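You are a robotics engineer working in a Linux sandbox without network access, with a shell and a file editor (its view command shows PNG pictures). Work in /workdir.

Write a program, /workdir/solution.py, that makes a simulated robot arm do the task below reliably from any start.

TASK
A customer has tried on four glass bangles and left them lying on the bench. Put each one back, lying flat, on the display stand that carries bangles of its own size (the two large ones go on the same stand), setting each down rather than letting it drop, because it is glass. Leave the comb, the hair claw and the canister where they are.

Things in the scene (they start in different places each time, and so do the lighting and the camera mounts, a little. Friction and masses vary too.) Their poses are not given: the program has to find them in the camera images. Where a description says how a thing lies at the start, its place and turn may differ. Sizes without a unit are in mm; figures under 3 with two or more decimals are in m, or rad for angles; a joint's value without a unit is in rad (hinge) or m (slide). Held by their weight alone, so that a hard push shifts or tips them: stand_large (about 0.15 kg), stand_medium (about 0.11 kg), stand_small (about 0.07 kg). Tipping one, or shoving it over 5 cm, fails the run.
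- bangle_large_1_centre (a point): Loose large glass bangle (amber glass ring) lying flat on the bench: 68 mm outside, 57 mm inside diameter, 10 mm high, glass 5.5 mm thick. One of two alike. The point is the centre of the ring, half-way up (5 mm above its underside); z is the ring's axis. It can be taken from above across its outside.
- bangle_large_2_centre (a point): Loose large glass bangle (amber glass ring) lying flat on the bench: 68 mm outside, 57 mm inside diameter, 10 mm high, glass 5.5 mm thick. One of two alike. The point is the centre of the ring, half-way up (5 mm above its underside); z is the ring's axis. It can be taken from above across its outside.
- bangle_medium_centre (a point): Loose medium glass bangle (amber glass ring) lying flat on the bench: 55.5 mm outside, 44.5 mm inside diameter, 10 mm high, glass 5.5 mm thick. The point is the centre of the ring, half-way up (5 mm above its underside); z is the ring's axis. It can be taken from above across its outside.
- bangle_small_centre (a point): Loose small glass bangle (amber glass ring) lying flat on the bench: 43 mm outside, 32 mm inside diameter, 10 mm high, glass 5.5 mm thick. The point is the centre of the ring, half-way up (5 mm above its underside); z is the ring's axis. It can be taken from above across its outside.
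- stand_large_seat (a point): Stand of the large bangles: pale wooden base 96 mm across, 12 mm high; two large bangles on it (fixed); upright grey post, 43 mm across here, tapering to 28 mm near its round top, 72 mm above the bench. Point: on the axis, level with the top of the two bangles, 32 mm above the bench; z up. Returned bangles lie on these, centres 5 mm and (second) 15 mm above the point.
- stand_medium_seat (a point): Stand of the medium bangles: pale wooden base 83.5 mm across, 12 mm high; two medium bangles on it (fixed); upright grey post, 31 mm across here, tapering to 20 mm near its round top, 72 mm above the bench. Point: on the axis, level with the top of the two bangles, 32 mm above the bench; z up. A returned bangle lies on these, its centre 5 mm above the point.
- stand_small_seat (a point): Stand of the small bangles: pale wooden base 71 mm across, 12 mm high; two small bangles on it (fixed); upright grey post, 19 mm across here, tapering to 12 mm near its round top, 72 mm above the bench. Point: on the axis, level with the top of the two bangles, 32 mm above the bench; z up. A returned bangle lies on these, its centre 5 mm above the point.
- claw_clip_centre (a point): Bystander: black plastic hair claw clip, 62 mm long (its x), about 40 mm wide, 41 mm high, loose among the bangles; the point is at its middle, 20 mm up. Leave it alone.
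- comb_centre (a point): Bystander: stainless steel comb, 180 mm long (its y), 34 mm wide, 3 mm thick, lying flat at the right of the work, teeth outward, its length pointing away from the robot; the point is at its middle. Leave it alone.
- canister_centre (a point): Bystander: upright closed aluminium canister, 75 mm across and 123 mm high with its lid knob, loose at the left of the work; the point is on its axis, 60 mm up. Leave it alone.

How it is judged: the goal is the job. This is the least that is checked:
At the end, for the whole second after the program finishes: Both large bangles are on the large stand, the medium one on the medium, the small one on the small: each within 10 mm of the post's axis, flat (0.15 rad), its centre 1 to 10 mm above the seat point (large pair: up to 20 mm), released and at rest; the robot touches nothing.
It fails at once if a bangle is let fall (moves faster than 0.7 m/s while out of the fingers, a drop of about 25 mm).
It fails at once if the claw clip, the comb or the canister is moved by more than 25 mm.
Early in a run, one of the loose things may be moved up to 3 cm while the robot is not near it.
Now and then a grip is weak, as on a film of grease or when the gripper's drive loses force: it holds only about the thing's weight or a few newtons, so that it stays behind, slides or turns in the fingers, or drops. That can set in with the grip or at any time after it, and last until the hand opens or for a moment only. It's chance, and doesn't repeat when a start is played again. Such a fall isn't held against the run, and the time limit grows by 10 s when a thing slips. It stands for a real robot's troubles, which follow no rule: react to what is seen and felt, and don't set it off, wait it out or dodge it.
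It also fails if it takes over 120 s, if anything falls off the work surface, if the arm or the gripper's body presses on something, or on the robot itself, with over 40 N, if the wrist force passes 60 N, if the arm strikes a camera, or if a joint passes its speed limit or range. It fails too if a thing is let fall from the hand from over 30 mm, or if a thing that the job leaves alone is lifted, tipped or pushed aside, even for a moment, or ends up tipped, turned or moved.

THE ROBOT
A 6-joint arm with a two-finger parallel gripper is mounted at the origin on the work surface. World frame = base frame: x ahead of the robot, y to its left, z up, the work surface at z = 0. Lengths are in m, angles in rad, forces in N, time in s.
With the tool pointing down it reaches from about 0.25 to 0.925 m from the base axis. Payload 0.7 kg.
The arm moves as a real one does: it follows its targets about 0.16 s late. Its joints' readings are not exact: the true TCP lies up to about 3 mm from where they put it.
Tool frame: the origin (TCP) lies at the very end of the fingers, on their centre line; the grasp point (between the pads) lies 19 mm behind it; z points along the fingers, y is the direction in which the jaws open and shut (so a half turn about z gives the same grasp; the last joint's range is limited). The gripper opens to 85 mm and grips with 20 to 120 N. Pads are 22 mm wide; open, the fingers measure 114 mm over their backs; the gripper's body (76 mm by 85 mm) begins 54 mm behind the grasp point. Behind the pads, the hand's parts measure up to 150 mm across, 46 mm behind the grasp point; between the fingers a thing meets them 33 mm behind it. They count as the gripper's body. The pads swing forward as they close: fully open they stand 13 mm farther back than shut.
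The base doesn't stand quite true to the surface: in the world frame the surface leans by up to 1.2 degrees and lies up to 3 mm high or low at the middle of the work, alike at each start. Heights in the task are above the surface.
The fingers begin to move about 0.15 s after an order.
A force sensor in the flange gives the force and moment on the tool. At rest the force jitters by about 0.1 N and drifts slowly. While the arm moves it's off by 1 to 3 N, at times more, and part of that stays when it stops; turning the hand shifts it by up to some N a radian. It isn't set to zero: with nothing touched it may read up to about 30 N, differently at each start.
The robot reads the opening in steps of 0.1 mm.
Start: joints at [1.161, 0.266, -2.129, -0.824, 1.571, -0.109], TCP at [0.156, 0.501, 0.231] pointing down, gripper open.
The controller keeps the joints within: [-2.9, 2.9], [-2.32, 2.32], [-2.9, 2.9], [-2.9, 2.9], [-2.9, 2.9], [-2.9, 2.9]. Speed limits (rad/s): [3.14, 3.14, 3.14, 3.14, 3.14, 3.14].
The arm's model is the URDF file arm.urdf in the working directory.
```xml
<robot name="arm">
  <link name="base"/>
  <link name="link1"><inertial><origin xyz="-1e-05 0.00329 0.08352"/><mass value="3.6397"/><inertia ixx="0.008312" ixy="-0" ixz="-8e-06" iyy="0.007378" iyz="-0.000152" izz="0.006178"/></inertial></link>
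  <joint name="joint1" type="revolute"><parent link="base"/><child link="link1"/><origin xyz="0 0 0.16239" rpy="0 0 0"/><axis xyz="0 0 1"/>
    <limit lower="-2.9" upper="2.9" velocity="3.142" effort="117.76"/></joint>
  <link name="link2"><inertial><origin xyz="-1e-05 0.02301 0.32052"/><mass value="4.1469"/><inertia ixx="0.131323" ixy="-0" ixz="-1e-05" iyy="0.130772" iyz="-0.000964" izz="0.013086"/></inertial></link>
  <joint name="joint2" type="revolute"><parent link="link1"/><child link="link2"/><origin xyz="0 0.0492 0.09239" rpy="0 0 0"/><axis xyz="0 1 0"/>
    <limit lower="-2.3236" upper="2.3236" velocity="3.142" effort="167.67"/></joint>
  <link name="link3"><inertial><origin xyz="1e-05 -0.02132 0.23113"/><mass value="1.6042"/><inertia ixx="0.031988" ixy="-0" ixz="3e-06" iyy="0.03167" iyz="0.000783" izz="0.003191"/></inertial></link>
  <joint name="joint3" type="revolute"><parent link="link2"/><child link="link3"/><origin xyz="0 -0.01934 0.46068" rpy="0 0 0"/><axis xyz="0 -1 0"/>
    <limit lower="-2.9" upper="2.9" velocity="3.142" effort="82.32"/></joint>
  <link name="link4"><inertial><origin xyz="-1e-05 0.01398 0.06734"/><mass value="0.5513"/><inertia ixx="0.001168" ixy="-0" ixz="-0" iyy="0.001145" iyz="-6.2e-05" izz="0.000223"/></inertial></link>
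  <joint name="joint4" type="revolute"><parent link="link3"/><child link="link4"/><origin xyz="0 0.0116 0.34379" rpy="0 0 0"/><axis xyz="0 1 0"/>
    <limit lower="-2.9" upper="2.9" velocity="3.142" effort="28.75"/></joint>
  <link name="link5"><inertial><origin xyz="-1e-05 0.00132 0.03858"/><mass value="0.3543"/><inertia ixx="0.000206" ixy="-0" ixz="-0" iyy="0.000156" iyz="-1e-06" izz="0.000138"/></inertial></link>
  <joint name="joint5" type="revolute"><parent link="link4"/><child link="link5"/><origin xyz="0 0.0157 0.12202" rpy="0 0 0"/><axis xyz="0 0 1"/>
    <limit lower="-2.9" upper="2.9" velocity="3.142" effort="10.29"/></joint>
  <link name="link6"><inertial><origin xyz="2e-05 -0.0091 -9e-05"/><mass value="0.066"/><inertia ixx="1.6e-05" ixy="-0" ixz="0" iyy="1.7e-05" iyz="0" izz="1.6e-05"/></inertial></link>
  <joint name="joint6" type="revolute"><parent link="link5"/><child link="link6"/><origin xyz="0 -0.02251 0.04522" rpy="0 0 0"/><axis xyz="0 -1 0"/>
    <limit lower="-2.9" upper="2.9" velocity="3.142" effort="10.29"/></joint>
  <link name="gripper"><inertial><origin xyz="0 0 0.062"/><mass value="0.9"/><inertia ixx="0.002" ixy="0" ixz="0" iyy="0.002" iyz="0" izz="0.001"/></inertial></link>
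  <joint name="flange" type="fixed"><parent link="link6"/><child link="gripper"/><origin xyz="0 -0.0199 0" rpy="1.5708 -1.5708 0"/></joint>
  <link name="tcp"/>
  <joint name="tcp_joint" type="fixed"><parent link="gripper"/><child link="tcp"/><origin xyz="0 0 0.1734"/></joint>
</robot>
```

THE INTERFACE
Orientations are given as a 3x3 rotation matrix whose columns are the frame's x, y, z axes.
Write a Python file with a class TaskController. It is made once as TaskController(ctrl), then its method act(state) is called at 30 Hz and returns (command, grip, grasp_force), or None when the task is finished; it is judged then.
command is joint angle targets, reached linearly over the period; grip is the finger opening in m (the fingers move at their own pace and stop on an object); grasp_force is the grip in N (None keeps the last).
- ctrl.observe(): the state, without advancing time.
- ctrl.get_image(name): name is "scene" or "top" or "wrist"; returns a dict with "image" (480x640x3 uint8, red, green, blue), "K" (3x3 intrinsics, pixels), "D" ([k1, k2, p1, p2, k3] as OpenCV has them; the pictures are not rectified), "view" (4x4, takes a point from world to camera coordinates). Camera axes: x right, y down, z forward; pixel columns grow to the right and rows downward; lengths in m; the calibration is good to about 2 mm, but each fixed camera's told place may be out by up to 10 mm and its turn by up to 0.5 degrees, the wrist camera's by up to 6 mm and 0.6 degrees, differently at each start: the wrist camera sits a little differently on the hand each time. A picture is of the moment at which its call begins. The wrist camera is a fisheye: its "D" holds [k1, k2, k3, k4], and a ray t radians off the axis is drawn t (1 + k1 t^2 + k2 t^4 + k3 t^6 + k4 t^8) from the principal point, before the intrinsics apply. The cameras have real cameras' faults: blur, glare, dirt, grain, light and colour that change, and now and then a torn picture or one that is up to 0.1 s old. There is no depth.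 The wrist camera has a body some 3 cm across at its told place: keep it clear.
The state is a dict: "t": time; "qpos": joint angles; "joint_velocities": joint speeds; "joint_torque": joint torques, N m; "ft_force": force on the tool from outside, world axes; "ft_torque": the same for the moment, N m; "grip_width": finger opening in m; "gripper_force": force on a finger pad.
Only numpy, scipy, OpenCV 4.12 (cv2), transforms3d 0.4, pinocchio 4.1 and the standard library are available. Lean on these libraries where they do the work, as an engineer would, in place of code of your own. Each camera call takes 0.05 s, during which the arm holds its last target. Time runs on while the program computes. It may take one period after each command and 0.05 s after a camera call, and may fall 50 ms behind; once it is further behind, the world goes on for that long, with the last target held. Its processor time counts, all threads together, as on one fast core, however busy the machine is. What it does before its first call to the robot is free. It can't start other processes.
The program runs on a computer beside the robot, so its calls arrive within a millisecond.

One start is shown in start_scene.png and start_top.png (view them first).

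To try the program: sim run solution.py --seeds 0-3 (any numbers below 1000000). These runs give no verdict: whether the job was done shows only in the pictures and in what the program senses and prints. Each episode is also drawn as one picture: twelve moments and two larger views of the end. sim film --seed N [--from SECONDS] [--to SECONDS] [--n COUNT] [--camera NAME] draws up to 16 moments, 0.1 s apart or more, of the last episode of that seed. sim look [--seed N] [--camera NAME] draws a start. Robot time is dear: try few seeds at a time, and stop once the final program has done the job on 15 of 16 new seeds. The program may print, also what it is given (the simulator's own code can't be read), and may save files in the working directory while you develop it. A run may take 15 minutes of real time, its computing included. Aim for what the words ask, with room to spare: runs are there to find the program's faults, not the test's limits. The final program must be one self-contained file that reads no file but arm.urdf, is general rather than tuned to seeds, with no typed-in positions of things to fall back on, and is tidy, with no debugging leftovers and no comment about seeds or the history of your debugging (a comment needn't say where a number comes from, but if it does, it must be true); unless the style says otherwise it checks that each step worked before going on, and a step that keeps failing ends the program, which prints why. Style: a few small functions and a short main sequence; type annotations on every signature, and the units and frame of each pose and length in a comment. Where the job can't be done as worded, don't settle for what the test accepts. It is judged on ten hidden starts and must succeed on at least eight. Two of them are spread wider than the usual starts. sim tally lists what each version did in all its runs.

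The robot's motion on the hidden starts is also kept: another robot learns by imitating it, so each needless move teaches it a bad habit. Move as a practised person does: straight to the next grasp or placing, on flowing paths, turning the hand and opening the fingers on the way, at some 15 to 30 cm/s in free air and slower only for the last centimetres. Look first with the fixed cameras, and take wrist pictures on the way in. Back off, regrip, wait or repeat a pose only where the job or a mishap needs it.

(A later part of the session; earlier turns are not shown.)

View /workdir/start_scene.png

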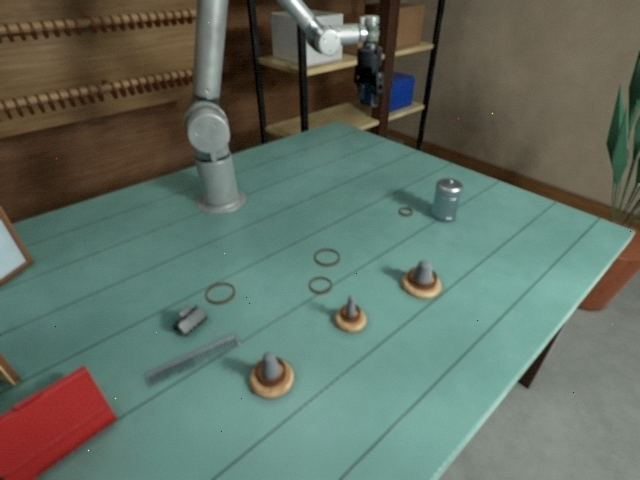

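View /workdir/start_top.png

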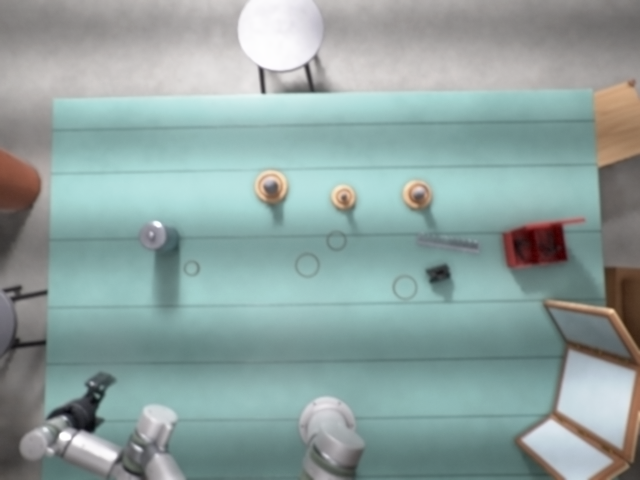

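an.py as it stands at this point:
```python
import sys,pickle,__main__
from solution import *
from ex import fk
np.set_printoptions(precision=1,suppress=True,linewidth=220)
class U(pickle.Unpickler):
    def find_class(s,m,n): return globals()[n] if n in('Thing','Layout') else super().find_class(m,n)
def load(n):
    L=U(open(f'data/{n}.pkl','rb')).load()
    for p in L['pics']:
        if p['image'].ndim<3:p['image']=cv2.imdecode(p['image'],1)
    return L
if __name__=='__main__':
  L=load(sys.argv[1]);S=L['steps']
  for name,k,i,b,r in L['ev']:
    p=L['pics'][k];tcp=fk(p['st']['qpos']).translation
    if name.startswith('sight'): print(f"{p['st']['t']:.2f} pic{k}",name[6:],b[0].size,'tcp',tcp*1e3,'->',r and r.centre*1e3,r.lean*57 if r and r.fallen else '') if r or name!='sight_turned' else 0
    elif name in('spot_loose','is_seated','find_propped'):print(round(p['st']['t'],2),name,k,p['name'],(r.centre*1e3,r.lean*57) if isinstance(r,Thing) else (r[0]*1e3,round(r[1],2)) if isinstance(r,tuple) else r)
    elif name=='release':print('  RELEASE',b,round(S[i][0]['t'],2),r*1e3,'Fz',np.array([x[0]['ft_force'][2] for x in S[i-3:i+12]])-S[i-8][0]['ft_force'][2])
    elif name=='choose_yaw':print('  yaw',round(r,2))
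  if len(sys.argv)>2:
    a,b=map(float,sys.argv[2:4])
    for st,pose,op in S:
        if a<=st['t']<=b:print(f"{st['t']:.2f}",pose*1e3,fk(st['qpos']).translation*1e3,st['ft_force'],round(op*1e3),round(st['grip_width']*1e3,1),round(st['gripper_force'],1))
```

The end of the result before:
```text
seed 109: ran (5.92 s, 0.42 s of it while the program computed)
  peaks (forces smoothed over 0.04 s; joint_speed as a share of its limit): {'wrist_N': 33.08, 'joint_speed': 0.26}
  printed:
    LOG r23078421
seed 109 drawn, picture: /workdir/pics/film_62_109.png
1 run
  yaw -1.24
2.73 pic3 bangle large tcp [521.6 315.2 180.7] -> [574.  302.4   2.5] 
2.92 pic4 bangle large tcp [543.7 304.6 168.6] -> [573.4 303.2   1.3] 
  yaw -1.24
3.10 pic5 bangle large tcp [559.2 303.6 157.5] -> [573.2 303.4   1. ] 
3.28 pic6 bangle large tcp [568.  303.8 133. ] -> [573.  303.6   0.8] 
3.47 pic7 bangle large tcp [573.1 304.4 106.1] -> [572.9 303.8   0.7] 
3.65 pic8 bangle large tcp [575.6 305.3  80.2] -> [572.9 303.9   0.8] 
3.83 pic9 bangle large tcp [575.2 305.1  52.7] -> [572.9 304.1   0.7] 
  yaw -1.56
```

```bash
cd /workdir && python3 an.py r23078421 3.7 6 | tail -75; cat > t12.py <<'E'
from an import *
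L=load(sys.argv[1])
for e in L['ev']:
    if e[0]=='calibrate_wrist': print(e[4][:3,3]*1e3, pin.log3(e[4][:3,:3])*57.3)
ims=[L['pics'][int(i)]['image'][...,::-1] for i in sys.argv[2:]]
cv2.imwrite('o.png',np.hstack(ims))
E
python3 t12.py r23078421 0 9
```

```text
  yaw -1.24
2.73 pic3 bangle large tcp [521.6 315.2 180.7] -> [574.  302.4   2.5] 
2.92 pic4 bangle large tcp [543.7 304.6 168.6] -> [573.4 303.2   1.3] 
  yaw -1.24
3.10 pic5 bangle large tcp [559.2 303.6 157.5] -> [573.2 303.4   1. ] 
3.28 pic6 bangle large tcp [568.  303.8 133. ] -> [573.  303.6   0.8] 
3.47 pic7 bangle large tcp [573.1 304.4 106.1] -> [572.9 303.8   0.7] 
3.65 pic8 bangle large tcp [575.6 305.3  80.2] -> [572.9 303.9   0.8] 
3.83 pic9 bangle large tcp [575.2 305.1  52.7] -> [572.9 304.1   0.7] 
  yaw -1.56
3.73 [  573.    303.7    37.9 -1239.4    -0.      0. ] [575.7 305.3  66.9] [ -2.5   5.3 -13.3] 84 84.0 0.0
3.77 [  573.    303.7    31.4 -1239.4    -0.      0. ] [575.3 305.1  62. ] [ -2.6   5.6 -14. ] 84 84.0 0.0
3.80 [  573.    303.7    25.5 -1239.4    -0.      0.1] [575.1 305.   57.3] [ -2.9   4.9 -13.4] 84 84.0 0.0
3.83 [  573.    303.8    20.1 -1239.4    -0.      0.1] [575.2 305.1  52.7] [ -3.3   4.7 -13.1] 84 84.0 0.0
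3.92 [  572.9   303.9    15.2 -1239.4    -0.      0.1] [575.1 305.   39.6] [ -2.2   5.5 -13.6] 84 84.0 0.0
3.95 [  572.9   303.9    10.9 -1239.4    -0.      0.1] [574.6 304.8  34.8] [ -3.2   4.7 -14.1] 84 84.0 0.0
3.98 [  572.9   303.9     7.  -1239.4    -0.      0.1] [574.3 304.7  30.6] [ -2.8   4.9 -13.2] 84 84.0 0.0
4.02 [  572.9   303.9     3.6 -1239.4    -0.      0.1] [574.3 304.7  26.5] [ -2.7   4.9 -13.4] 84 84.0 0.0
4.05 [  572.9   303.9     0.8 -1239.4    -0.      0.1] [574.2 304.6  22.3] [ -2.5   5.1 -12.8] 84 84.0 0.0
4.08 [  572.9   303.9    -1.7 -1239.4    -0.      0.1] [573.9 304.5  18.1] [ -2.7   4.4 -13. ] 84 84.0 0.0
4.12 [  572.9   303.9    -3.7 -1239.4    -0.      0.1] [573.5 304.4  13.8] [ -2.8   4.6 -13.6] 84 84.0 0.0
4.15 [  572.9   303.9    -5.4 -1239.4    -0.      0.1] [573.1 304.2   9.7] [ -2.1   4.7 -13.4] 84 84.0 0.0
4.18 [  572.9   303.9    -6.7 -1239.4    -0.      0.1] [572.6 304.    5.9] [ -2.5   5.1 -14.2] 84 84.0 0.0
4.22 [  572.9   303.9    -7.7 -1239.4    -0.      0.1] [572.2 303.8   2.5] [ -2.5   5.1 -13.1] 84 84.0 0.0
4.25 [  572.9   303.9    -8.4 -1239.4    -0.      0.1] [571.8 303.7  -0.4] [ -2.8   4.6 -13.3] 84 84.0 0.0
4.28 [  572.9   303.9    -8.9 -1239.4    -0.      0.1] [571.5 303.5  -2.9] [ -2.6   4.5 -13.6] 84 84.0 0.0
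4.32 [  572.9   303.9    -9.3 -1239.4    -0.      0.1] [571.3 303.4  -4.9] [ -2.5   4.9 -13.6] 56 84.0 0.0
4.35 [  572.9   303.9    -9.3 -1239.4    -0.      0.1] [571.1 303.3  -6.5] [ -2.8   5.3 -14.3] 56 84.0 0.0
4.38 [  572.9   303.9    -9.3 -1239.4    -0.      0.1] [570.9 303.3  -7.7] [ -2.7   5.1 -13.9] 56 84.0 0.0
4.42 [  572.9   303.9    -9.3 -1239.4    -0.      0.1] [570.8 303.2  -8.6] [ -2.7   5.3 -13.7] 56 84.0 0.0
4.45 [  572.9   303.9    -9.3 -1239.4    -0.      0.1] [570.8 303.2  -9.3] [ -3.    4.9 -13.4] 56 84.0 0.0
4.48 [  572.9   303.9    -9.3 -1239.4    -0.      0.1] [570.9 303.3  -9.6] [ -3.4   5.4 -14.1] 56 82.6 0.0
4.52 [  572.9   303.9    -9.3 -1239.4    -0.      0.1] [571.2 303.4  -9.6] [ -3.    5.3 -13.9] 56 78.4 0.0
4.55 [  572.9   303.9    -9.3 -1239.4    -0.      0.1] [571.6 303.6  -9.5] [ -3.3   5.1 -13.8] 56 74.0 0.0
4.58 [  572.9   303.9    -9.3 -1239.4    -0.      0.1] [571.9 303.7  -9.4] [ -3.    5.  -13.8] 56 69.4 0.0
4.62 [  572.9   303.9    -7.8 -1239.4    -0.      0.1] [572.1 303.8  -9.1] [-19.2  -1.5  19.7] 56 67.7 28.3
[ 4.6 -1.3  1.2] [0.  0.2 0.5]
```

```bash
cd /workdir && cat > t13.py <<'E'
from an import *
L=load(sys.argv[1])
C=[e[4] for e in L['ev'] if e[0]=='calibrate_wrist'][-1]
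out=[]
for i,p in enumerate(L['pics']):
    if p['name']!='wrist':continue
    T=fk(p['st']['qpos']).homogeneous
    try:
        c=calibrate_wrist(p,T,p['st']['grip_width']); cam=np.linalg.inv(c@p['view']@T)[:3,3]
        print(i,round(p['st']['grip_width']*1e3,1),c[:3,3]*1e3,pin.log3(c[:3,:3])*57.3,'cam',cam*1e3, 'tip in cam',(c@p['view']@T@[0,0,0,1])[:3]*1e3)
    except Mishap as m: print(i,m)
    if i in (0,9):
        px=project(dict(p,view=C@p['view']@T),pad_edges(p['st']['grip_width'])[0])
        im=cv2.resize(p['image'][...,::-1],None,fx=5,fy=5,interpolation=cv2.INTER_CUBIC)
        for q in px: cv2.circle(im,tuple(np.int32((q+.5)*5)),2,(0,0,255),-1)
        out.append(im[1100:1850,800:2500])
cv2.imwrite('o.png',np.vstack(out))
E
python3 t13.py r23078421; cat ex.py | head -70
```

View /workdir/o.png

```text
0 85.4 [ 4.6 -1.3  1.2] [0.  0.2 0.5] cam [  83.7   -7.3 -143.7] tip in cam [  7.5  31.9 163.2]
3 84.0 [ 4.6 -1.   1.4] [0.  0.2 0.4] cam [  84.1   -7.3 -143.9] tip in cam [  7.5  32.2 163.5]
4 84.0 [ 4.4 -1.1  1.4] [0.  0.2 0.3] cam [  84.    -7.1 -143.9] tip in cam [  7.5  32.1 163.5]
5 84.0 [ 4.6 -1.1  1.3] [0.1 0.2 0.4] cam [  83.9   -7.4 -143.8] tip in cam [  7.5  32.  163.4]
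6 84.0 [ 4.6 -1.1  1.3] [0.  0.2 0.4] cam [  83.8   -7.3 -143.7] tip in cam [  7.5  32.  163.3]
7 84.0 [ 4.7 -1.2  1.2] [0.1 0.1 0.5] cam [  83.7   -7.5 -143.7] tip in cam [  7.5  31.9 163.2]
8 84.0 [ 4.7 -1.2  0.9] [0.  0.1 0.5] cam [  83.7   -7.4 -143.4] tip in cam [  7.4  31.9 162.9]
9 84.0 [ 4.7 -1.3  0.7] [0.  0.1 0.5] cam [  83.5   -7.4 -143.3] tip in cam [  7.4  31.9 162.7]
import cv2,numpy as np,itertools
from scipy import ndimage
RING={'large':.034,'medium':.02775,'small':.0215}
WALL=.0055
def project(pic,P):
    c=P@pic['view'][:3,:3].T+pic['view'][:3,3]
    K,D=pic['K'],np.asarray(pic['D'])
    x,y,z=c[...,0],c[...,1],c[...,2]
    r=np.hypot(x,y)+1e-12
    if len(D)==4:
        t=np.arctan2(r,z);s=t*(1+D[0]*t**2+D[1]*t**4)/r
    else:
        q=(r/z)**2;s=(1+D[0]*q+D[1]*q*q+D[4]*q**3)/z
    return np.stack([K[0,0]*s*x+K[0,2],K[1,1]*s*y+K[1,2]],-1)
def plan(pic,lo,hi,z,step):
    g=np.stack(np.meshgrid(np.arange(lo[0],hi[0],step),np.arange(lo[1],hi[1],step),[z],indexing='ij'),-1)[:,:,0]
    uv=project(pic,g).astype(np.float32)
    return np.log(cv2.remap(pic['image'].astype(np.float32),uv,None,cv2.INTER_LINEAR,borderMode=cv2.BORDER_REPLICATE)+8),g
def sh(a,d):
    return cv2.warpAffine(a,np.float32([[1,0,-round(d[1])],[0,1,-round(d[0])]]),a.shape[::-1],flags=cv2.INTER_NEAREST,borderMode=cv2.BORDER_REPLICATE)
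def ring_scores(m,step):
    g=cv2.GaussianBlur(m[...,1]+m[...,2]-m[...,0],(0,0),.002/step)
    out={k:0 for k in RING}
    for a in np.arange(12)*np.pi/12:
        u=np.array([np.cos(a),np.sin(a)])/step
        r=np.minimum(sh(g,u*.008),sh(g,-u*.008))-g
        r=np.tanh(r/.05)
        for k,R in RING.items():
            out[k]=out[k]+(sh(r,u*(R-WALL/2))+sh(r,-u*(R-WALL/2)))/24
    return out
def stand_scores(m,step):
    g=cv2.GaussianBlur(m[...,1]-m[...,2],(0,0),.002/step)*1.5
    out={k:0 for k in RING}
    for a in np.arange(24)*np.pi/12:
        u=np.array([np.cos(a),np.sin(a)])/step
        r=np.tanh((sh(g,-u*.004)-sh(g,u*.004))/.3)
        for k,R in RING.items():
            out[k]=out[k]+sh(r,u*(R+.014))/24
    return out
import pinocchio as pin,pickle,os
m_=pin.buildModelFromUrdf('arm.urdf');dd=m_.createData();F=m_.getFrameId('tcp')
def fk(q):
    pin.framesForwardKinematics(m_,dd,q);return dd.oMf[F].copy()
def ik(p,yaw,q):
    c,s=np.cos(yaw),np.sin(yaw);G=pin.SE3(np.array([[c,s,0],[s,-c,0],[0,0,-1.]]),p)
    for _ in range(5):
        e=pin.log6(fk(q).actInv(G)).vector
        q=q+np.linalg.solve(pin.computeFrameJacobian(m_,dd,q,F),e)
    return q
class TaskController:
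    def __init__(s,c):
        s.c=c;s.log=[];s.pics=[];s.g=s.main();s.grip=.085
    def act(s,st):
        s.st=st
        try: next(s.g)
        except StopIteration:
            pickle.dump((s.log,s.pics),open(f'data/ex{len([f for f in os.listdir("data") if f.startswith("ex")])}.pkl','wb'));return None
        s.q=ik(s.p[:3],s.p[3],s.q);s.log.append((st,s.q,s.p.copy(),s.grip));return s.q,s.grip,30
    def snap(s,tag,cam='wrist'):
        st=s.c.observe();p=s.c.get_image(cam);p.update(st=st,tag=tag);s.pics.append(p);return p
    def go(s,p,T,wait=10):
        a=s.p.copy();n=int(T*30)
        for i in range(1,n+1):
            u=i/n;s.p=a+(np.array(p)-a)*u**3*(10-15*u+6*u*u);yield
        for i in range(wait):yield
    def main(s):
        s.q=s.st['qpos'].copy();T=fk(s.q);s.p=np.r_[T.translation,np.arctan2(T.rotation[1,0],T.rotation[0,0])]
        s.snap('start');top=s.snap('top','top')
        m,g=plan(top,(.2,-.45),(.9,.45),.005,.002)
        S=stand_scores(m,.002);R=ring_scores(m,.002)
```

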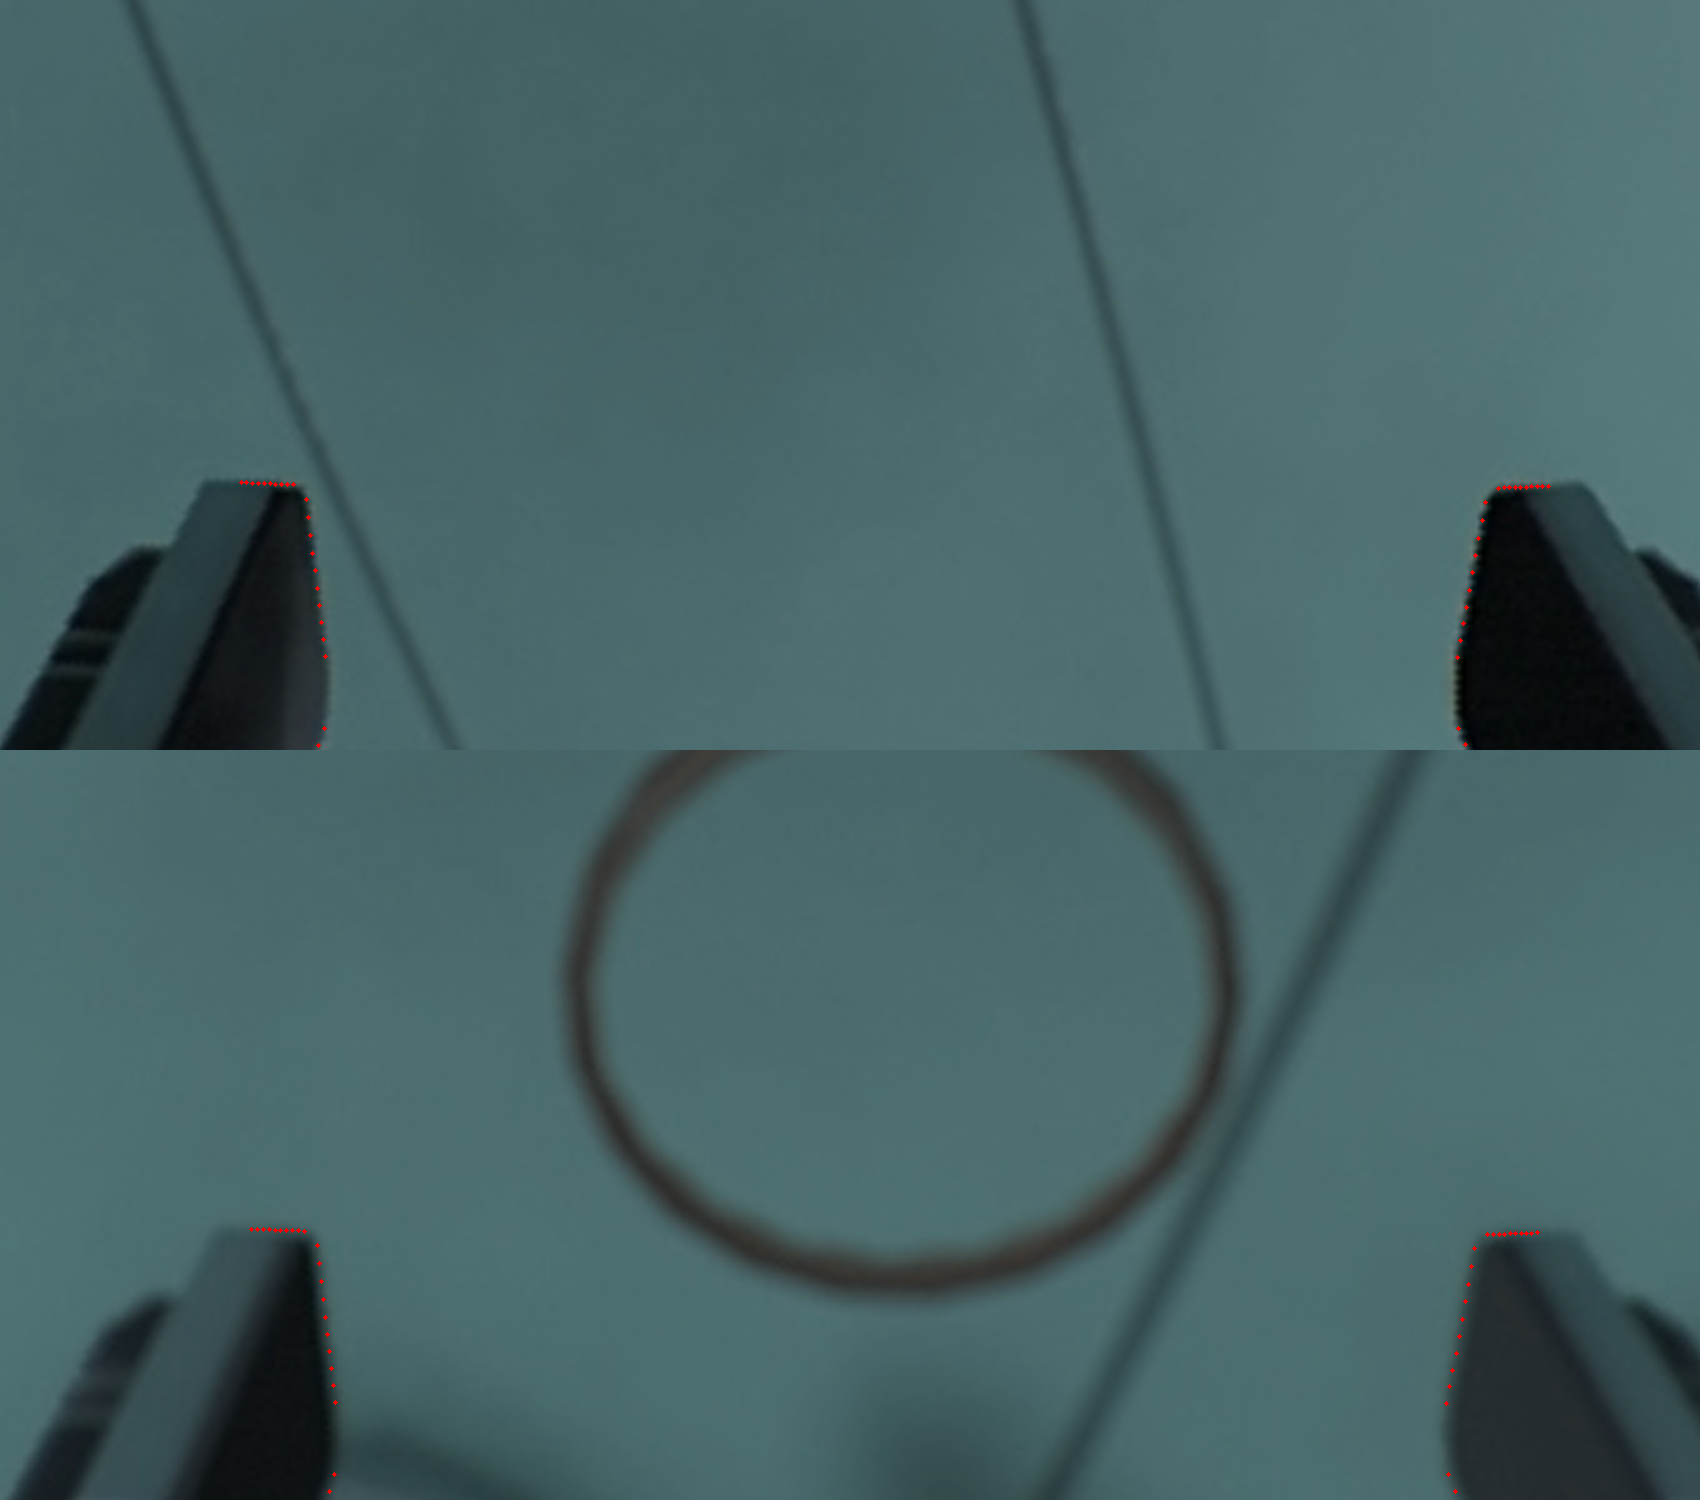

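```bash
cd /workdir && cat > touchtail.py <<'E'

TIP_GAP=0.006
_grip=grip
def grip(robot,bangle):
    global TIP_GAP
    yield from robot.wait_for(lambda:False,0.4)
    robot.opening=2*RADIUS[bangle.size]+0.008
    yield from robot.wait_for(lambda:False,0.6)
    f0=np.array(robot.state['ft_force']);rows=[]
    while robot.state['ft_force'][2]-f0[2]<5:
        robot.drive(np.array([0,0,-0.002,0,0,0]));yield
        if robot.state['ft_force'][2]-f0[2]>1: rows.append(1)
    tip=lambda:robot.tool()[2,3]+tip_setback(robot.state['grip_width'])
    err=tip()-(bangle.centre[2]-0.005);z=robot.pose[2];rows=[]
    for i in range(14):
        robot.drive(np.zeros(6));yield
        rows.append(round(float(robot.state['ft_force'][2]-f0[2]),1))
    print(bangle.size,np.round(bangle.centre*1e3,1),'bench above estimate mm',round(err*1e3,2),'cmd-meas',round((z-robot.tool()[2,3])*1e3,2),rows,np.round(robot.state['ft_force']-f0,1))
    goal=robot.pose.copy();goal[2]+=0.004
    for i in range(15): robot.steer(goal,CRUISE_Z);yield
    return (yield from _grip(robot,bangle))
E
cat solution.py touchtail.py devtail.py > touch.py; sim run touch.py --seeds 109,102 | tee run.txt
```

```text
seed 109: ran (50.98 s, 0.31 s of it while the program computed)
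  peaks (forces smoothed over 0.04 s; joint_speed as a share of its limit): {'wrist_N': 49.79, 'joint_speed': 0.27}
  printed:
    large [572.9 303.9   0.8] bench above estimate mm 2.38 cmd-meas -0.79 [6.9, 7.4, 7.6, 7.7, 8.1, 8.0, 7.8, 7.8, 7.9, 8.0, 8.0, 8.2, 8.0, 7.9] [-5.  -2.8  7.9]
    small [485.3  36.7   2.3] bench above estimate mm 3.49 cmd-meas -0.5 [7.1, 7.9, 8.8, 9.2, 9.3, 9.4, 9.3, 9.1, 9.3, 9.3, 9.1, 9.5, 9.3, 9.3] [-5.6 -0.   9.3]
    medium [ 405.  -177.3    5.1] bench above estimate mm 3.05 cmd-meas -0.49 [7.1, 8.5, 9.1, 9.6, 9.6, 10.0, 9.9, 10.1, 10.3, 10.2, 10.0, 9.6, 10.2, 10.6] [-5.   2.9 10.6]
    large [575.7 -98.1   2.2] bench above estimate mm 2.7 cmd-meas -0.63 [6.8, 7.8, 8.3, 8.2, 8.6, 8.5, 8.4, 8.5, 8.7, 8.7, 8.4, 8.6, 8.4, 8.8] [-5.6  0.9  8.8]
    49.7 s: all bangles are back
    LOG r23113567
seed 102: ran (53.98 s, 0.35 s of it while the program computed)
  peaks (forces smoothed over 0.04 s; joint_speed as a share of its limit): {'wrist_N': 11.38, 'joint_speed': 0.25}
  printed:
    medium [547.3  39.6   5.2] bench above estimate mm -1.05 cmd-meas -0.57 [6.5, 7.1, 7.8, 7.6, 8.0, 8.1, 8.1, 8.2, 8.1, 8.3, 8.2, 7.9, 8.3, 8.2] [-7.2 -1.5  8.2]
    small [ 464.4 -324.     7.1] bench above estimate mm 0.05 cmd-meas -0.62 [6.8, 7.6, 7.8, 7.9, 8.2, 8.3, 8.2, 8.4, 8.5, 8.1, 8.4, 8.4, 8.6, 8.2] [-4.7  4.4  8.2]
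    large [445.1 -20.2   7.3] bench above estimate mm -0.98 cmd-meas -0.46 [6.7, 8.5, 9.0, 9.4, 9.7, 9.9, 10.0, 10.2, 10.2, 10.1, 10.0, 10.2, 10.0, 9.8] [-6.6  0.8  9.8]
    large [524.6 143.8   4.7] bench above estimate mm -0.43 cmd-meas -0.51 [6.3, 7.3, 7.7, 7.9, 7.8, 8.4, 8.4, 8.0, 8.1, 8.4, 8.4, 8.1, 8.3, 8.4] [-4.2 -1.4  8.4]
    52.7 s: all bangles are back
    LOG r23111800
seed 102 drawn, picture: /workdir/pics/film_64_102.png
seed 109 drawn, picture: /workdir/pics/film_64_109.png
2 run
```

```bash
cd /workdir && cat > t14.py <<'E'
from an import *
import glob
for n in sys.argv[1:]:
    try:L=load(n)
    except Exception as e: continue
    S=L['steps'];f=np.array([s[0]['ft_force'] for s in S]);t=np.array([s[0]['t'] for s in S])
    d=np.linalg.norm(f-np.median(f,axis=0),axis=1)
    p=L['pics'][0];T=fk(p['st']['qpos']).homogeneous
    C=[e[4] for e in L['ev'] if e[0]=='calibrate_wrist'][-1]
    rel=[(e[3][0],round(S[e[2]-5][0]['grip_width']*1e3-2e3*RADIUS[e[3]],1)) for e in L['ev'] if e[0]=='release']
    print(n,'w0',round(S[0][0]['grip_width']*1e3,1),'peak',d.max().round(1),t[d.argmax()].round(2),'corr',C[:3,3]*1e3,'tip',(C@p['view']@T@[0,0,0,1])[:3]*1e3,'f',p['K'][0,0].round(1),rel)
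E
python3 t14.py $(ls data | grep '^r' | sed 's/.pkl//'); python3 an.py r23113567 | grep -v pic
```

```text
r22640885 w0 85.4 peak 9.9 8.29 corr [-4.8  2.7  2.2] tip [ -2.1  36.  164.2] f 419.3 []
r22641520 w0 85.4 peak 7.2 13.93 corr [0.1 4.4 4.7] tip [  2.9  37.5 166.7] f 419.3 []
r22641627 w0 85.4 peak 17.0 0.63 corr [1.4 3.8 1.4] tip [  3.9  37.  163.4] f 419.3 []
r22658254 w0 85.4 peak 6.6 21.08 corr [0.1 4.4 4.7] tip [  2.9  37.5 166.7] f 419.3 [('s', -1.5), ('m', -1.4), ('l', -1.2), ('l', -1.3)]
r22659693 w0 85.4 peak 16.1 0.88 corr [1.4 3.8 1.4] tip [  3.9  37.  163.4] f 419.3 [('m', -1.2), ('s', -1.2), ('l', -1.2), ('l', -1.1)]
r22660252 w0 85.4 peak 8.8 10.48 corr [-4.8  2.7  2.2] tip [ -2.1  36.  164.2] f 419.3 [('m', -1.3), ('l', -1.2), ('s', -1.4), ('l', -1.2)]
r22709358 w0 85.4 peak 11.5 15.63 corr [ 1.3  1.5 -1.7] tip [  3.9  34.7 160.3] f 419.3 [('l', -1.2), ('m', -1.3), ('l', -1.3), ('s', -1.5)]
r22718407 w0 85.4 peak 7.9 17.68 corr [-0.3  0.5 -0.2] tip [  2.2  33.7 161.8] f 419.3 [('s', -1.6), ('m', -1.2), ('l', -1.2), ('l', -1.1)]
r22720989 w0 85.4 peak 8.7 4.03 corr [ 0.7 -4.7  3.7] tip [  3.5  28.4 165.7] f 419.3 [('l', -1.2), ('s', -0.1), ('m', -1.3), ('l', -1.2)]
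r22723982 w0 85.4 peak 8.6 3.73 corr [-0.5 -2.3  6.6] tip [  2.1  30.9 168.7] f 419.3 [('l', -1.3), ('m', -1.3), ('s', -1.6), ('l', -1.1)]
r22728002 w0 85.4 peak 7.8 22.91 corr [-2.4  0.7  1.1] tip [  0.4  33.8 163.1] f 419.3 [('m', -1.6), ('s', -1.6), ('l', -1.2), ('l', -1.3)]
r22735466 w0 85.4 peak 10.9 21.82 corr [-2.9  2.   1.8] tip [ -0.1  35.2 163.8] f 419.3 [('l', -1.3), ('s', -1.7), ('m', -1.4), ('l', -1.4)]
r22736890 w0 85.4 peak 8.4 21.88 corr [1.7 0.7 1.1] tip [  4.5  33.8 163.2] f 419.3 [('m', -1.3), ('l', -1.2), ('s', -1.4), ('l', -1.2)]
r22741834 w0 85.4 peak 10.1 21.89 corr [-4.4  2.8  6.3] tip [ -1.8  35.9 168.3] f 419.3 [('l', -1.2), ('s', -1.4), ('m', -1.2)]
r22818475 w0 85.4 peak 6.2 4.54 corr [0.9 3.  2.3] tip [  3.4  36.2 164.4] f 419.3 []
r22836860 w0 85.4 peak 9.2 32.28 corr [2.3 1.1 0. ] tip [  5.1  34.2 162. ] f 419.3 [('m', -1.6), ('s', -0.7), ('l', -1.4)]
r22836892 w0 85.4 peak 9.3 34.28 corr [0.9 4.2 5.6] tip [  3.8  37.5 167.6] f 419.3 [('m', -1.6), ('l', -1.3), ('l', -1.2)]
r22849286 w0 85.4 peak 11.0 45.4 corr [-0.9 -0.7 -1.7] tip [  1.5  32.4 160.3] f 419.3 [('l', -1.1), ('m', -1.6), ('s', -1.4), ('l', -1.2)]
r22897019 w0 85.4 peak 9.5 3.32 corr [-6.   0.3 -1.5] tip [ -3.5  33.5 160.5] f 419.3 [('l', -1.6), ('s', -1.9)]
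r22899708 w0 85.4 peak 13.8 27.22 corr [0.9 3.  2.3] tip [  3.4  36.2 164.4] f 419.3 [('m', -1.6), ('s', -2.2), ('l', -1.5)]
r22901108 w0 85.4 peak 8.1 26.16 corr [-1.8  4.1  0.3] tip [  1.   37.4 162.3] f 419.3 [('m', -1.3), ('s', -1.9), ('l', -1.3)]
r22904457 w0 85.4 peak 9.7 5.83 corr [-1.7 -2.2 -2.1] tip [  1.1  30.9 159.9] f 419.3 [('l', -1.3), ('l', -1.4), ('s', -1.5), ('m', -1.4)]
r22981295 w0 85.4 peak 9.2 25.52 corr [ 1.3  1.5 -1.7] tip [  3.9  34.7 160.3] f 419.3 [('l', -1.0), ('m', -1.2), ('l', -1.4), ('s', -1.2)]
r22985493 w0 85.4 peak 11.0 17.95 corr [-2.4  0.7  1.1] tip [  0.4  33.8 163.1] f 419.3 [('m', 0.3), ('s', -1.2), ('l', -1.4), ('l', -1.1)]
r23078421 w0 85.4 peak 36.9 4.62 corr [ 4.6 -1.3  1.2] tip [  7.5  31.9 163.2] f 419.3 []
r23111800 w0 85.4 peak 13.5 36.07 corr [-1.6 -3.5  7.4] tip [  1.2  29.5 169.4] f 419.3 [('m', -1.0), ('s', -1.2), ('l', -0.8), ('l', -0.8)]
r23113567 w0 85.4 peak 50.2 10.14 corr [ 4.6 -1.3  1.2] tip [  7.5  31.9 163.2] f 419.3 [('l', -0.8), ('s', -0.8), ('m', -1.1), ('l', -1.1)]
  yaw -1.24
  yaw -1.24
  yaw -1.56
  RELEASE large 13.64 [679.5 129.4  21.8] Fz [ 0.8  0.6  0.2  3.4  4.1  4.8  4.7  4.8  0.1  1.2 -0.1  0.6  0.1  0.5  0.3]
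13.88 is_seated 16 wrist True
  yaw -1.7
  yaw -1.61
  yaw -2.09
  RELEASE small 25.06 [ 648.7 -257.3   27.8] Fz [-0.1  0.6  2.3  2.6  2.8  3.9 -0.1  0.2 -1.7 -1.7 -1.8 -2.  -1.8 -2.2 -2.1]
25.29 is_seated 27 wrist True
  yaw -2.16
  yaw -2.07
  yaw -1.68
  RELEASE medium 36.94 [729.7   8.2  26.3] Fz [-0.1 -0.  -0.   2.8  3.2  3.8  3.6  3.6 -0.1  0.3 -0.6  0.3  0.3  0.1  0.3]
37.17 is_seated 40 wrist True
  yaw -1.89
  yaw -1.89
  yaw -1.53
  RELEASE large 48.66 [679.8 130.2  32.8] Fz [-0.3  0.4 -0.   2.8  3.9  4.   3.9  3.6  0.2  0.8 -0.   0.6 -0.   0.3  0.1]
48.89 is_seated 51 wrist True
```

```bash
cd /workdir && python3 an.py r23113567 9.0 10.8 | tail -55; python3 an.py r23113567 | grep pic;  python3 an.py r23111800 | grep 'pic\|REL'
```

```text
48.89 is_seated 51 wrist True
9.01 [  572.9   303.9   -12.2 -1239.4     0.      0.1] [573.4 303.7 -11.5] [-7.2  2.6 -5.7] 76 76.0 3.9
9.04 [  572.9   303.9   -12.2 -1239.4     0.      0.1] [573.4 303.7 -11.4] [-7.2  2.8 -5.6] 76 76.0 3.9
9.07 [  572.9   303.9   -12.2 -1239.4     0.      0.1] [573.4 303.7 -11.4] [-7.6  2.7 -5.2] 76 76.0 4.0
9.11 [  572.9   303.9   -12.2 -1239.4     0.      0.1] [573.4 303.7 -11.4] [-7.5  2.7 -5.4] 76 76.0 4.0
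9.14 [  572.9   303.9   -12.2 -1239.4     0.      0.1] [573.4 303.7 -11.5] [-7.4  2.6 -5.6] 76 76.0 4.0
9.18 [  572.9   303.9   -12.2 -1239.4     0.      0.1] [573.4 303.7 -11.4] [-7.6  2.7 -5.6] 76 76.0 4.0
9.21 [  572.9   303.9   -12.2 -1239.4     0.      0.1] [573.4 303.7 -11.4] [-7.5  2.7 -5.4] 76 76.0 4.0
9.24 [  572.9   303.9   -12.2 -1239.4     0.      0.1] [573.4 303.7 -11.4] [-7.3  2.7 -5.4] 76 76.0 4.0
9.28 [  572.9   303.9   -12.2 -1239.4     0.      0.1] [573.4 303.7 -11.5] [-7.4  3.  -5.3] 76 76.0 4.0
9.31 [  572.9   303.9   -12.2 -1239.4     0.      0.1] [573.4 303.7 -11.4] [-7.8  2.4 -5.1] 76 76.0 4.0
9.34 [  572.9   303.9   -12.2 -1239.4     0.      0.1] [573.4 303.7 -11.4] [-7.7  2.7 -5.4] 76 76.0 4.0
9.38 [  572.9   303.9   -11.  -1239.4     0.      0.1] [573.4 303.7 -11.4] [-7.5  2.5 -5.4] 76 76.0 4.0
9.41 [  572.9   303.9   -10.1 -1239.4     0.      0.1] [573.4 303.7 -11.5] [-7.8  2.5 -5.5] 76 76.0 4.0
9.44 [  572.9   303.9    -9.5 -1239.4     0.      0.1] [573.4 303.7 -11.5] [-7.3  2.2 -5.4] 76 76.0 4.0
9.47 [  572.9   303.9    -9.1 -1239.4     0.      0.1] [573.4 303.7 -11.4] [-7.4  2.6 -5.7] 76 76.0 4.0
9.51 [  572.9   303.9    -8.7 -1239.4     0.      0.1] [573.4 303.7 -11.5] [-7.4  3.  -5.6] 76 76.0 4.0
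9.54 [  572.9   303.9    -8.5 -1239.4     0.      0.1] [573.4 303.7 -11.5] [-7.8  2.7 -5.4] 76 76.0 4.0
9.57 [  572.9   303.9    -8.4 -1239.4     0.      0.1] [573.4 303.7 -11.4] [-7.4  2.9 -5.3] 76 76.0 4.0
9.61 [  572.9   303.9    -8.3 -1239.4     0.      0.1] [573.4 303.7 -11.5] [-7.5  2.7 -5.4] 76 76.0 4.0
9.64 [  572.9   303.9    -8.3 -1239.4     0.      0.1] [573.4 303.7 -11.4] [-7.7  2.7 -5.3] 76 76.0 4.0
9.68 [  572.9   303.9    -8.3 -1239.4     0.      0.1] [573.4 303.7 -11.4] [-7.3  3.3 -5. ] 76 76.0 4.3
9.71 [  572.9   303.9    -8.2 -1239.4     0.      0.1] [573.3 303.7 -11.5] [-6.5  3.3 -4.6] 76 76.0 4.4
9.74 [  572.9   303.9    -8.2 -1239.4     0.      0.1] [573.3 303.7 -11.5] [-6.1  3.4 -4.7] 76 76.0 4.4
9.78 [  572.9   303.9    -8.2 -1239.4     0.      0.1] [573.3 303.7 -11.5] [-4.7  4.2 -7.7] 76 76.0 2.9
9.81 [  572.9   303.9    -8.2 -1239.4     0.      0.1] [573.3 303.7 -11.4] [-3.9  4.1 -8.5] 76 76.0 2.5
9.84 [  572.9   303.9    -8.2 -1239.4     0.      0.1] [573.3 303.7 -11.5] [-3.9  4.4 -8.2] 76 76.0 2.5
9.88 [  572.9   303.9    -8.2 -1239.4     0.      0.1] [573.3 303.7 -11.5] [-3.5  4.4 -8.5] 56 76.0 2.5
9.91 [  572.9   303.9    -8.2 -1239.4     0.      0.1] [573.3 303.7 -11.4] [-3.8  4.5 -8.8] 56 76.0 2.4
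9.94 [  572.9   303.9    -8.2 -1239.4     0.      0.1] [573.3 303.7 -11.4] [-3.4  4.6 -8.9] 56 76.0 2.2
9.97 [  572.9   303.9    -8.2 -1239.4     0.      0.1] [573.2 303.7 -11.4] [ -1.4   5.7 -11.4] 56 76.0 0.9
10.01 [  572.9   303.9    -8.2 -1239.4     0.      0.1] [573.1 303.6 -11.4] [ -2.1   5.4 -12.8] 56 76.0 0.3
10.04 [  572.9   303.9    -8.2 -1239.4     0.      0.1] [572.7 303.5 -11.3] [-21.6  -2.7  15.8] 56 74.8 15.5
10.07 [  572.9   303.9    -8.2 -1239.4     0.      0.1] [572.  303.3 -10.8] [-31.9  -9.3  23.8] 56 72.8 19.1
10.11 [  572.9   303.9    -6.8 -1239.4     0.      0.1] [571.2 303.  -10.4] [-34.2 -11.8  22. ] 56 71.1 17.7
10.14 [  572.9   303.9    -3.9 -1239.4     0.      0.1] [570.7 302.8 -10.1] [-34.8 -12.4  21.1] 56 70.1 17.1
10.18 [  572.9   303.9     0.4 -1239.4     0.      0.1] [570.4 302.7  -9.9] [-35.2 -11.8  20.5] 56 69.4 16.9
10.21 [  572.9   303.9     6.2 -1239.4     0.      0.1] [570.1 302.6  -9.7] [-35.8 -11.8  19.3] 56 68.7 16.5
10.24 [  572.9   303.9    12.9 -1239.4     0.      0.1] [570.7 303.   -8.8] [ -1.7   5.9 -14.1] 56 67.2 28.3
10.28 [  572.9   303.9    19.6 -1239.4     0.      0.1] [571.3 303.2  -7.4] [ -2.9   5.5 -13.7] 56 67.2 28.1
10.31 [  572.9   303.9    26.2 -1239.4     0.      0.1] [571.5 303.3  -5.3] [ -2.6   5.3 -14.6] 56 67.2 28.1
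10.34 [  572.9   303.9    32.9 -1239.4     0.      0.1] [571.6 303.3  -2. ] [ -2.7   4.8 -15.4] 56 67.2 28.1
10.38 [  572.9   303.9    39.6 -1239.4     0.      0.1] [572.  303.5   2.7] [ -3.1   4.8 -15.6] 56 67.2 28.1
10.41 [  572.9   303.9    46.2 -1239.4     0.      0.1] [572.6 303.7   8.5] [ -2.4   4.3 -15.2] 56 67.2 28.1
10.44 [  572.9   303.9    52.9 -1239.4     0.      0.1] [573.2 304.   15. ] [ -2.3   4.2 -15. ] 56 67.2 28.1
10.47 [  572.9   303.9    59.6 -1239.4     0.      0.1] [573.8 304.3  21.7] [ -2.5   5.3 -14.6] 56 67.2 28.1
10.51 [  572.9   303.9    66.2 -1239.4     0.      0.1] [574.2 304.4  28.5] [ -2.7   5.5 -13.4] 56 67.2 28.1
10.54 [  572.9   303.9    72.9 -1239.4     0.      0.1] [574.4 304.5  35.3] [ -2.6   5.3 -13.6] 56 67.2 28.1
10.57 [  572.9   303.9    79.6 -1239.4     0.      0.1] [574.5 304.5  42. ] [ -2.3   5.9 -13.1] 56 67.2 28.1
10.61 [  572.9   303.9    86.2 -1239.4     0.      0.1] [574.3 304.5  48.6] [ -2.6   5.8 -13.6] 56 67.2 28.1
10.64 [  572.9   303.9    92.9 -1239.4     0.      0.1] [574.1 304.4  55.1] [ -2.3   5.3 -13.7] 56 67.2 28.1
10.68 [  572.9   303.9    99.6 -1239.4     0.      0.1] [573.7 304.2  61.5] [ -2.9   5.5 -14.1] 56 67.2 28.1
10.71 [  572.9   303.9   105.8 -1239.4     0.      0.1] [573.1 304.   67.8] [ -2.3   5.3 -14.5] 56 67.2 28.1
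10.74 [  573.6   302.7   111.9 -1241.5    -0.      0.1] [572.6 303.8  74.1] [ -3.5   5.1 -14.1] 56 67.2 28.1
10.78 [  574.9   300.3   117.6 -1245.6    -0.      0.1] [572.5 303.7  80.5] [ -3.5   4.9 -14.2] 56 67.2 28.1
2.62 pic3 bangle large tcp [521.6 315.2 180.7] -> [574.1 302.2   3. ] 
2.81 pic4 bangle large tcp [543.7 304.5 168.6] -> [573.5 303.1   1.6] 
2.99 pic5 bangle large tcp [559.1 303.5 157.5] -> [573.2 303.4   0.9] 
3.17 pic6 bangle large tcp [568.  303.7 133. ] -> [573.  303.6   0.8] 
3.36 pic7 bangle large tcp [573.  304.3 106.2] -> [572.9 303.8   0.8] 
3.54 pic8 bangle large tcp [575.7 305.2  80.3] -> [572.9 303.8   1. ] 
3.73 pic9 bangle large tcp [575.2 305.1  52.8] -> [572.9 304.1   0.7] 
11.61 pic10 stand large tcp [649.5 165.3 148.4] -> [679.5 129.   -0.4] 
11.79 pic11 stand large tcp [662.3 140.3 146.5] -> [679.5 129.5  -1.3] 
11.97 pic12 stand large tcp [671.2 129.8 137. ] -> [679.5 129.9  -2.2] 
12.16 pic13 stand large tcp [676.5 129.1 118.5] -> [679.5 130.1  -2.6] 
12.34 pic14 stand large tcp [679.8 129.4 100.9] -> [679.5 130.1  -2.7] 
12.53 pic15 stand large tcp [681.8 129.7  83.6] -> [679.7 130.1  -2.4] 
15.09 pic17 bangle small tcp [527.7  46.  103.6] -> [484.3  35.6   3.5] 
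15.28 pic18 bangle small tcp [505.   34.3 103.9] -> [484.8  36.2   2.4] 
15.46 pic19 bangle small tcp [492.7  33.6 101.8] -> [485.2  36.5   1.6] 
15.64 pic20 bangle small tcp [488.7  33.8  88.5] -> [485.3  36.4   2.3] 
15.82 pic21 bangle small tcp [487.3  33.9  62.6] -> [485.3  36.6   2.2] 
16.01 pic22 bangle small tcp [486.8  33.9  37.6] -> [485.4  36.9   2.4] 
22.69 pic23 stand small tcp [ 622.1 -216.9  109.3] -> [ 648.1 -257.7    0.7] 
22.88 pic24 stand small tcp [ 634.7 -241.1  109.1] -> [ 648.3 -257.3   -0.3] 
23.06 pic25 stand small tcp [ 643.2 -252.2  106.1] -> [ 648.4 -257.    -1.1] 
23.24 pic26 stand small tcp [ 646.5 -255.5   90.5] -> [ 648.6 -257.    -1.3] 
26.57 pic28 bangle medium tcp [ 450.4 -208.4  103.4] -> [ 404.2 -177.2    5.9] 
26.76 pic29 bangle medium tcp [ 424.6 -200.7  103.6] -> [ 404.7 -177.2    5. ] 
26.94 pic30 bangle medium tcp [ 411.9 -191.9  104.1] -> [ 405.  -177.2    4.5] 
27.12 pic31 bangle medium tcp [ 408.4 -184.   101.7] -> [ 405.  -177.4    4.6] 
27.31 pic32 bangle medium tcp [ 406.4 -180.2   79.6] -> [ 405.  -177.4    5.1] 
27.49 pic33 bangle medium tcp [ 405.9 -179.4   53.1] -> [ 405.1 -177.3    5.3] 
34.67 pic34 stand medium tcp [651.4 -38.3 109. ] -> [728.6   7.5  -2.6] 
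34.89 pic35 stand medium tcp [678.8 -22.3 108.9] -> [729.2   7.9  -3.3] 
35.08 pic36 stand medium tcp [699.7  -9.9 109.1] -> [729.3   8.1  -3.1] 
35.26 pic37 stand medium tcp [715.   -0.7 108.5] -> [729.5   8.1  -2.7] 
35.44 pic38 stand medium tcp [724.1   5.  100. ] -> [729.6   8.1  -2.9] 
35.62 pic39 stand medium tcp [727.3   7.3  80.9] -> [729.7   8.2  -3. ] 
38.29 pic41 bangle large tcp [612.2 -82.  105.3] -> [574.7 -99.    3.6] 
38.48 pic42 bangle large tcp [592.8 -97.  105. ] -> [575.3 -98.4   2.5] 
38.66 pic43 bangle large tcp [ 582.5 -100.3   98.4] -> [575.6 -98.1   1.7] 
38.84 pic44 bangle large tcp [578.5 -99.2  75. ] -> [575.7 -98.1   2.1] 
39.02 pic45 bangle large tcp [577.5 -98.9  48.4] -> [575.8 -97.9   2.2] 
46.51 pic46 stand large tcp [657.9  81.4 109.5] -> [679.4 129.4  -1.6] 
46.69 pic47 stand large tcp [668.9 106.  108.5] -> [679.6 129.8  -0.9] 
46.88 pic48 stand large tcp [675.2 119.5 105.5] -> [679.6 130.   -1. ] 
47.06 pic49 stand large tcp [677.6 126.5  92. ] -> [679.6 130.   -0.6] 
47.24 pic50 stand large tcp [679.  129.1  73.5] -> [679.8 130.1   0.1] 
2.87 pic3 bangle medium tcp [521.4  86.5 136. ] -> [547.7  39.    5.8] 
3.05 pic4 bangle medium tcp [538.7  65.6 123.8] -> [547.3  39.3   5.2] 
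3.23 pic5 bangle medium tcp [544.9  51.2 113.2] -> [547.2  39.5   5.1] 
3.42 pic6 bangle medium tcp [550.3  42.9  92.8] -> [547.2  39.6   5.2] 
3.60 pic7 bangle medium tcp [551.   40.2  66.3] -> [547.2  39.7   5. ] 
3.78 pic8 bangle medium tcp [550.8  39.6  40.5] -> [547.3  39.7   5.2] 
12.87 pic9 stand medium tcp [ 605.8 -182.7  109.5] -> [ 606.1 -243.9    0.4] 
13.05 pic10 stand medium tcp [ 611.5 -209.4  108.2] -> [ 605.9 -243.7   -0.1] 
13.23 pic11 stand medium tcp [ 610.  -227.7  105.9] -> [ 605.8 -243.7   -0.5] 
13.42 pic12 stand medium tcp [ 607.5 -238.6   98.9] -> [ 606.1 -243.7    0.2] 
13.60 pic13 stand medium tcp [ 608.3 -243.5   82.3] -> [ 606.1 -243.7    0.3] 
  RELEASE medium 14.52 [ 607.1 -244.2   28.7] Fz [-0.   0.4  0.7  3.4  4.4  4.9  4.6  4.9  0.   1.2  0.2  0.5  0.8  0.4 -1.1]
15.67 pic15 bangle small tcp [ 520.  -293.8  102.1] -> [ 463.9 -324.2    7. ] 
15.85 pic16 bangle small tcp [ 496.7 -307.4  103.7] -> [ 464.2 -324.2    7.3] 
16.03 pic17 bangle small tcp [ 480.4 -315.9  104.3] -> [ 464.2 -324.1    7.2] 
16.22 pic18 bangle small tcp [ 471.3 -322.3  100. ] -> [ 464.3 -324.     7.1] 
16.40 pic19 bangle small tcp [ 466.6 -324.3   76. ] -> [ 464.4 -324.     7.2] 
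16.58 pic20 bangle small tcp [ 465.4 -324.6   49.9] -> [ 464.4 -323.9    7.1] 
24.70 pic21 stand small tcp [ 519.5 -177.   106.7] -> [ 526.  -128.8   -0.8] 
24.88 pic22 stand small tcp [ 527.6 -150.6  106.6] -> [ 526.1 -129.2    0.5] 
25.07 pic23 stand small tcp [ 528.3 -136.8  105.2] -> [ 526.2 -129.3    0.5] 
25.25 pic24 stand small tcp [ 528.  -131.4   93.4] -> [ 525.7 -128.8   -3.2] 
25.43 pic25 stand small tcp [ 527.1 -130.    73.4] -> [ 526.3 -129.3    0.8] 
  RELEASE small 26.28 [ 527.1 -129.5   32.3] Fz [ 0.2  0.3  2.1  4.   5.7  6.5  6.2  6.  -0.   1.2  0.2  0.2  0.7  0.8 -0.9]
27.33 pic27 bangle large tcp [483.8 -59.2 100.4] -> [444.8 -20.1   6.4] 
27.52 pic28 bangle large tcp [468.9 -36.9 103.2] -> [444.9 -20.2   6.8] 
27.70 pic29 bangle large tcp [456.6 -27.4 103.8] -> [444.8 -20.2   6.7] 
27.88 pic30 bangle large tcp [450.  -22.6  92.6] -> [445.  -20.2   7.2] 
28.07 pic31 bangle large tcp [447.2 -21.   66.7] -> [445.  -20.2   7.2] 
28.25 pic32 bangle large tcp [446.5 -20.7  41. ] -> [445.1 -20.2   7.4] 
37.73 pic33 stand large tcp [580.2 214.3 108.6] -> [597.2 259.5  -2.6] 
37.92 pic34 stand large tcp [593.3 238.6 108.4] -> [596.9 259.   -2. ] 
38.10 pic35 stand large tcp [597.5 252.  105.6] -> [596.9 258.9  -2.1] 
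38.28 pic36 stand large tcp [597.5 257.6  90.7] -> [596.9 259.   -2.1] 
38.47 pic37 stand large tcp [599.2 259.5  72.8] -> [597.  258.9  -2.2] 
  RELEASE large 39.28 [598.2 259.6  23.6] Fz [ 0.1  0.6 -0.2  3.   4.   4.3  3.7  4.2  0.2  0.8  0.1  0.3  0.4  0.6 -0.5]
40.33 pic39 bangle large tcp [571.8 204.9  99.7] -> [524.4 143.6   4.2] 
40.52 pic40 bangle large tcp [561.7 180.2 103.1] -> [524.5 143.6   4.5] 
40.70 pic41 bangle large tcp [546.4 163.9 103.8] -> [524.5 143.6   4.3] 
40.88 pic42 bangle large tcp [534.8 152.8 103.8] -> [524.5 143.6   4.3] 
41.07 pic43 bangle large tcp [528.9 146.6  93.2] -> [524.5 143.7   4.5] 
41.25 pic44 bangle large tcp [526.4 144.8  67.3] -> [524.6 143.8   4.7] 
41.43 pic45 bangle large tcp [525.8 144.5  41.4] -> [524.6 143.9   4.8] 
50.02 pic46 stand large tcp [569.2 212.7 106.9] -> [597.1 259.6  -1.6] 
50.20 pic47 stand large tcp [583.  235.9 108.9] -> [596.9 259.1  -2.2] 
50.38 pic48 stand large tcp [591.5 249.3 106.8] -> [596.9 258.9  -2.3] 
50.57 pic49 stand large tcp [595.2 256.4  95. ] -> [596.8 258.9  -2.2] 
50.75 pic50 stand large tcp [596.8 258.6  76.3] -> [596.9 259.1  -1.5] 
  RELEASE large 51.63 [598.  259.6  33.4] Fz [-0.2 -0.3 -0.2  2.5  3.6  3.9  3.3  3.7 -0.1  0.8 -0.2  0.2  0.5 -0.1 -0.9]
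```

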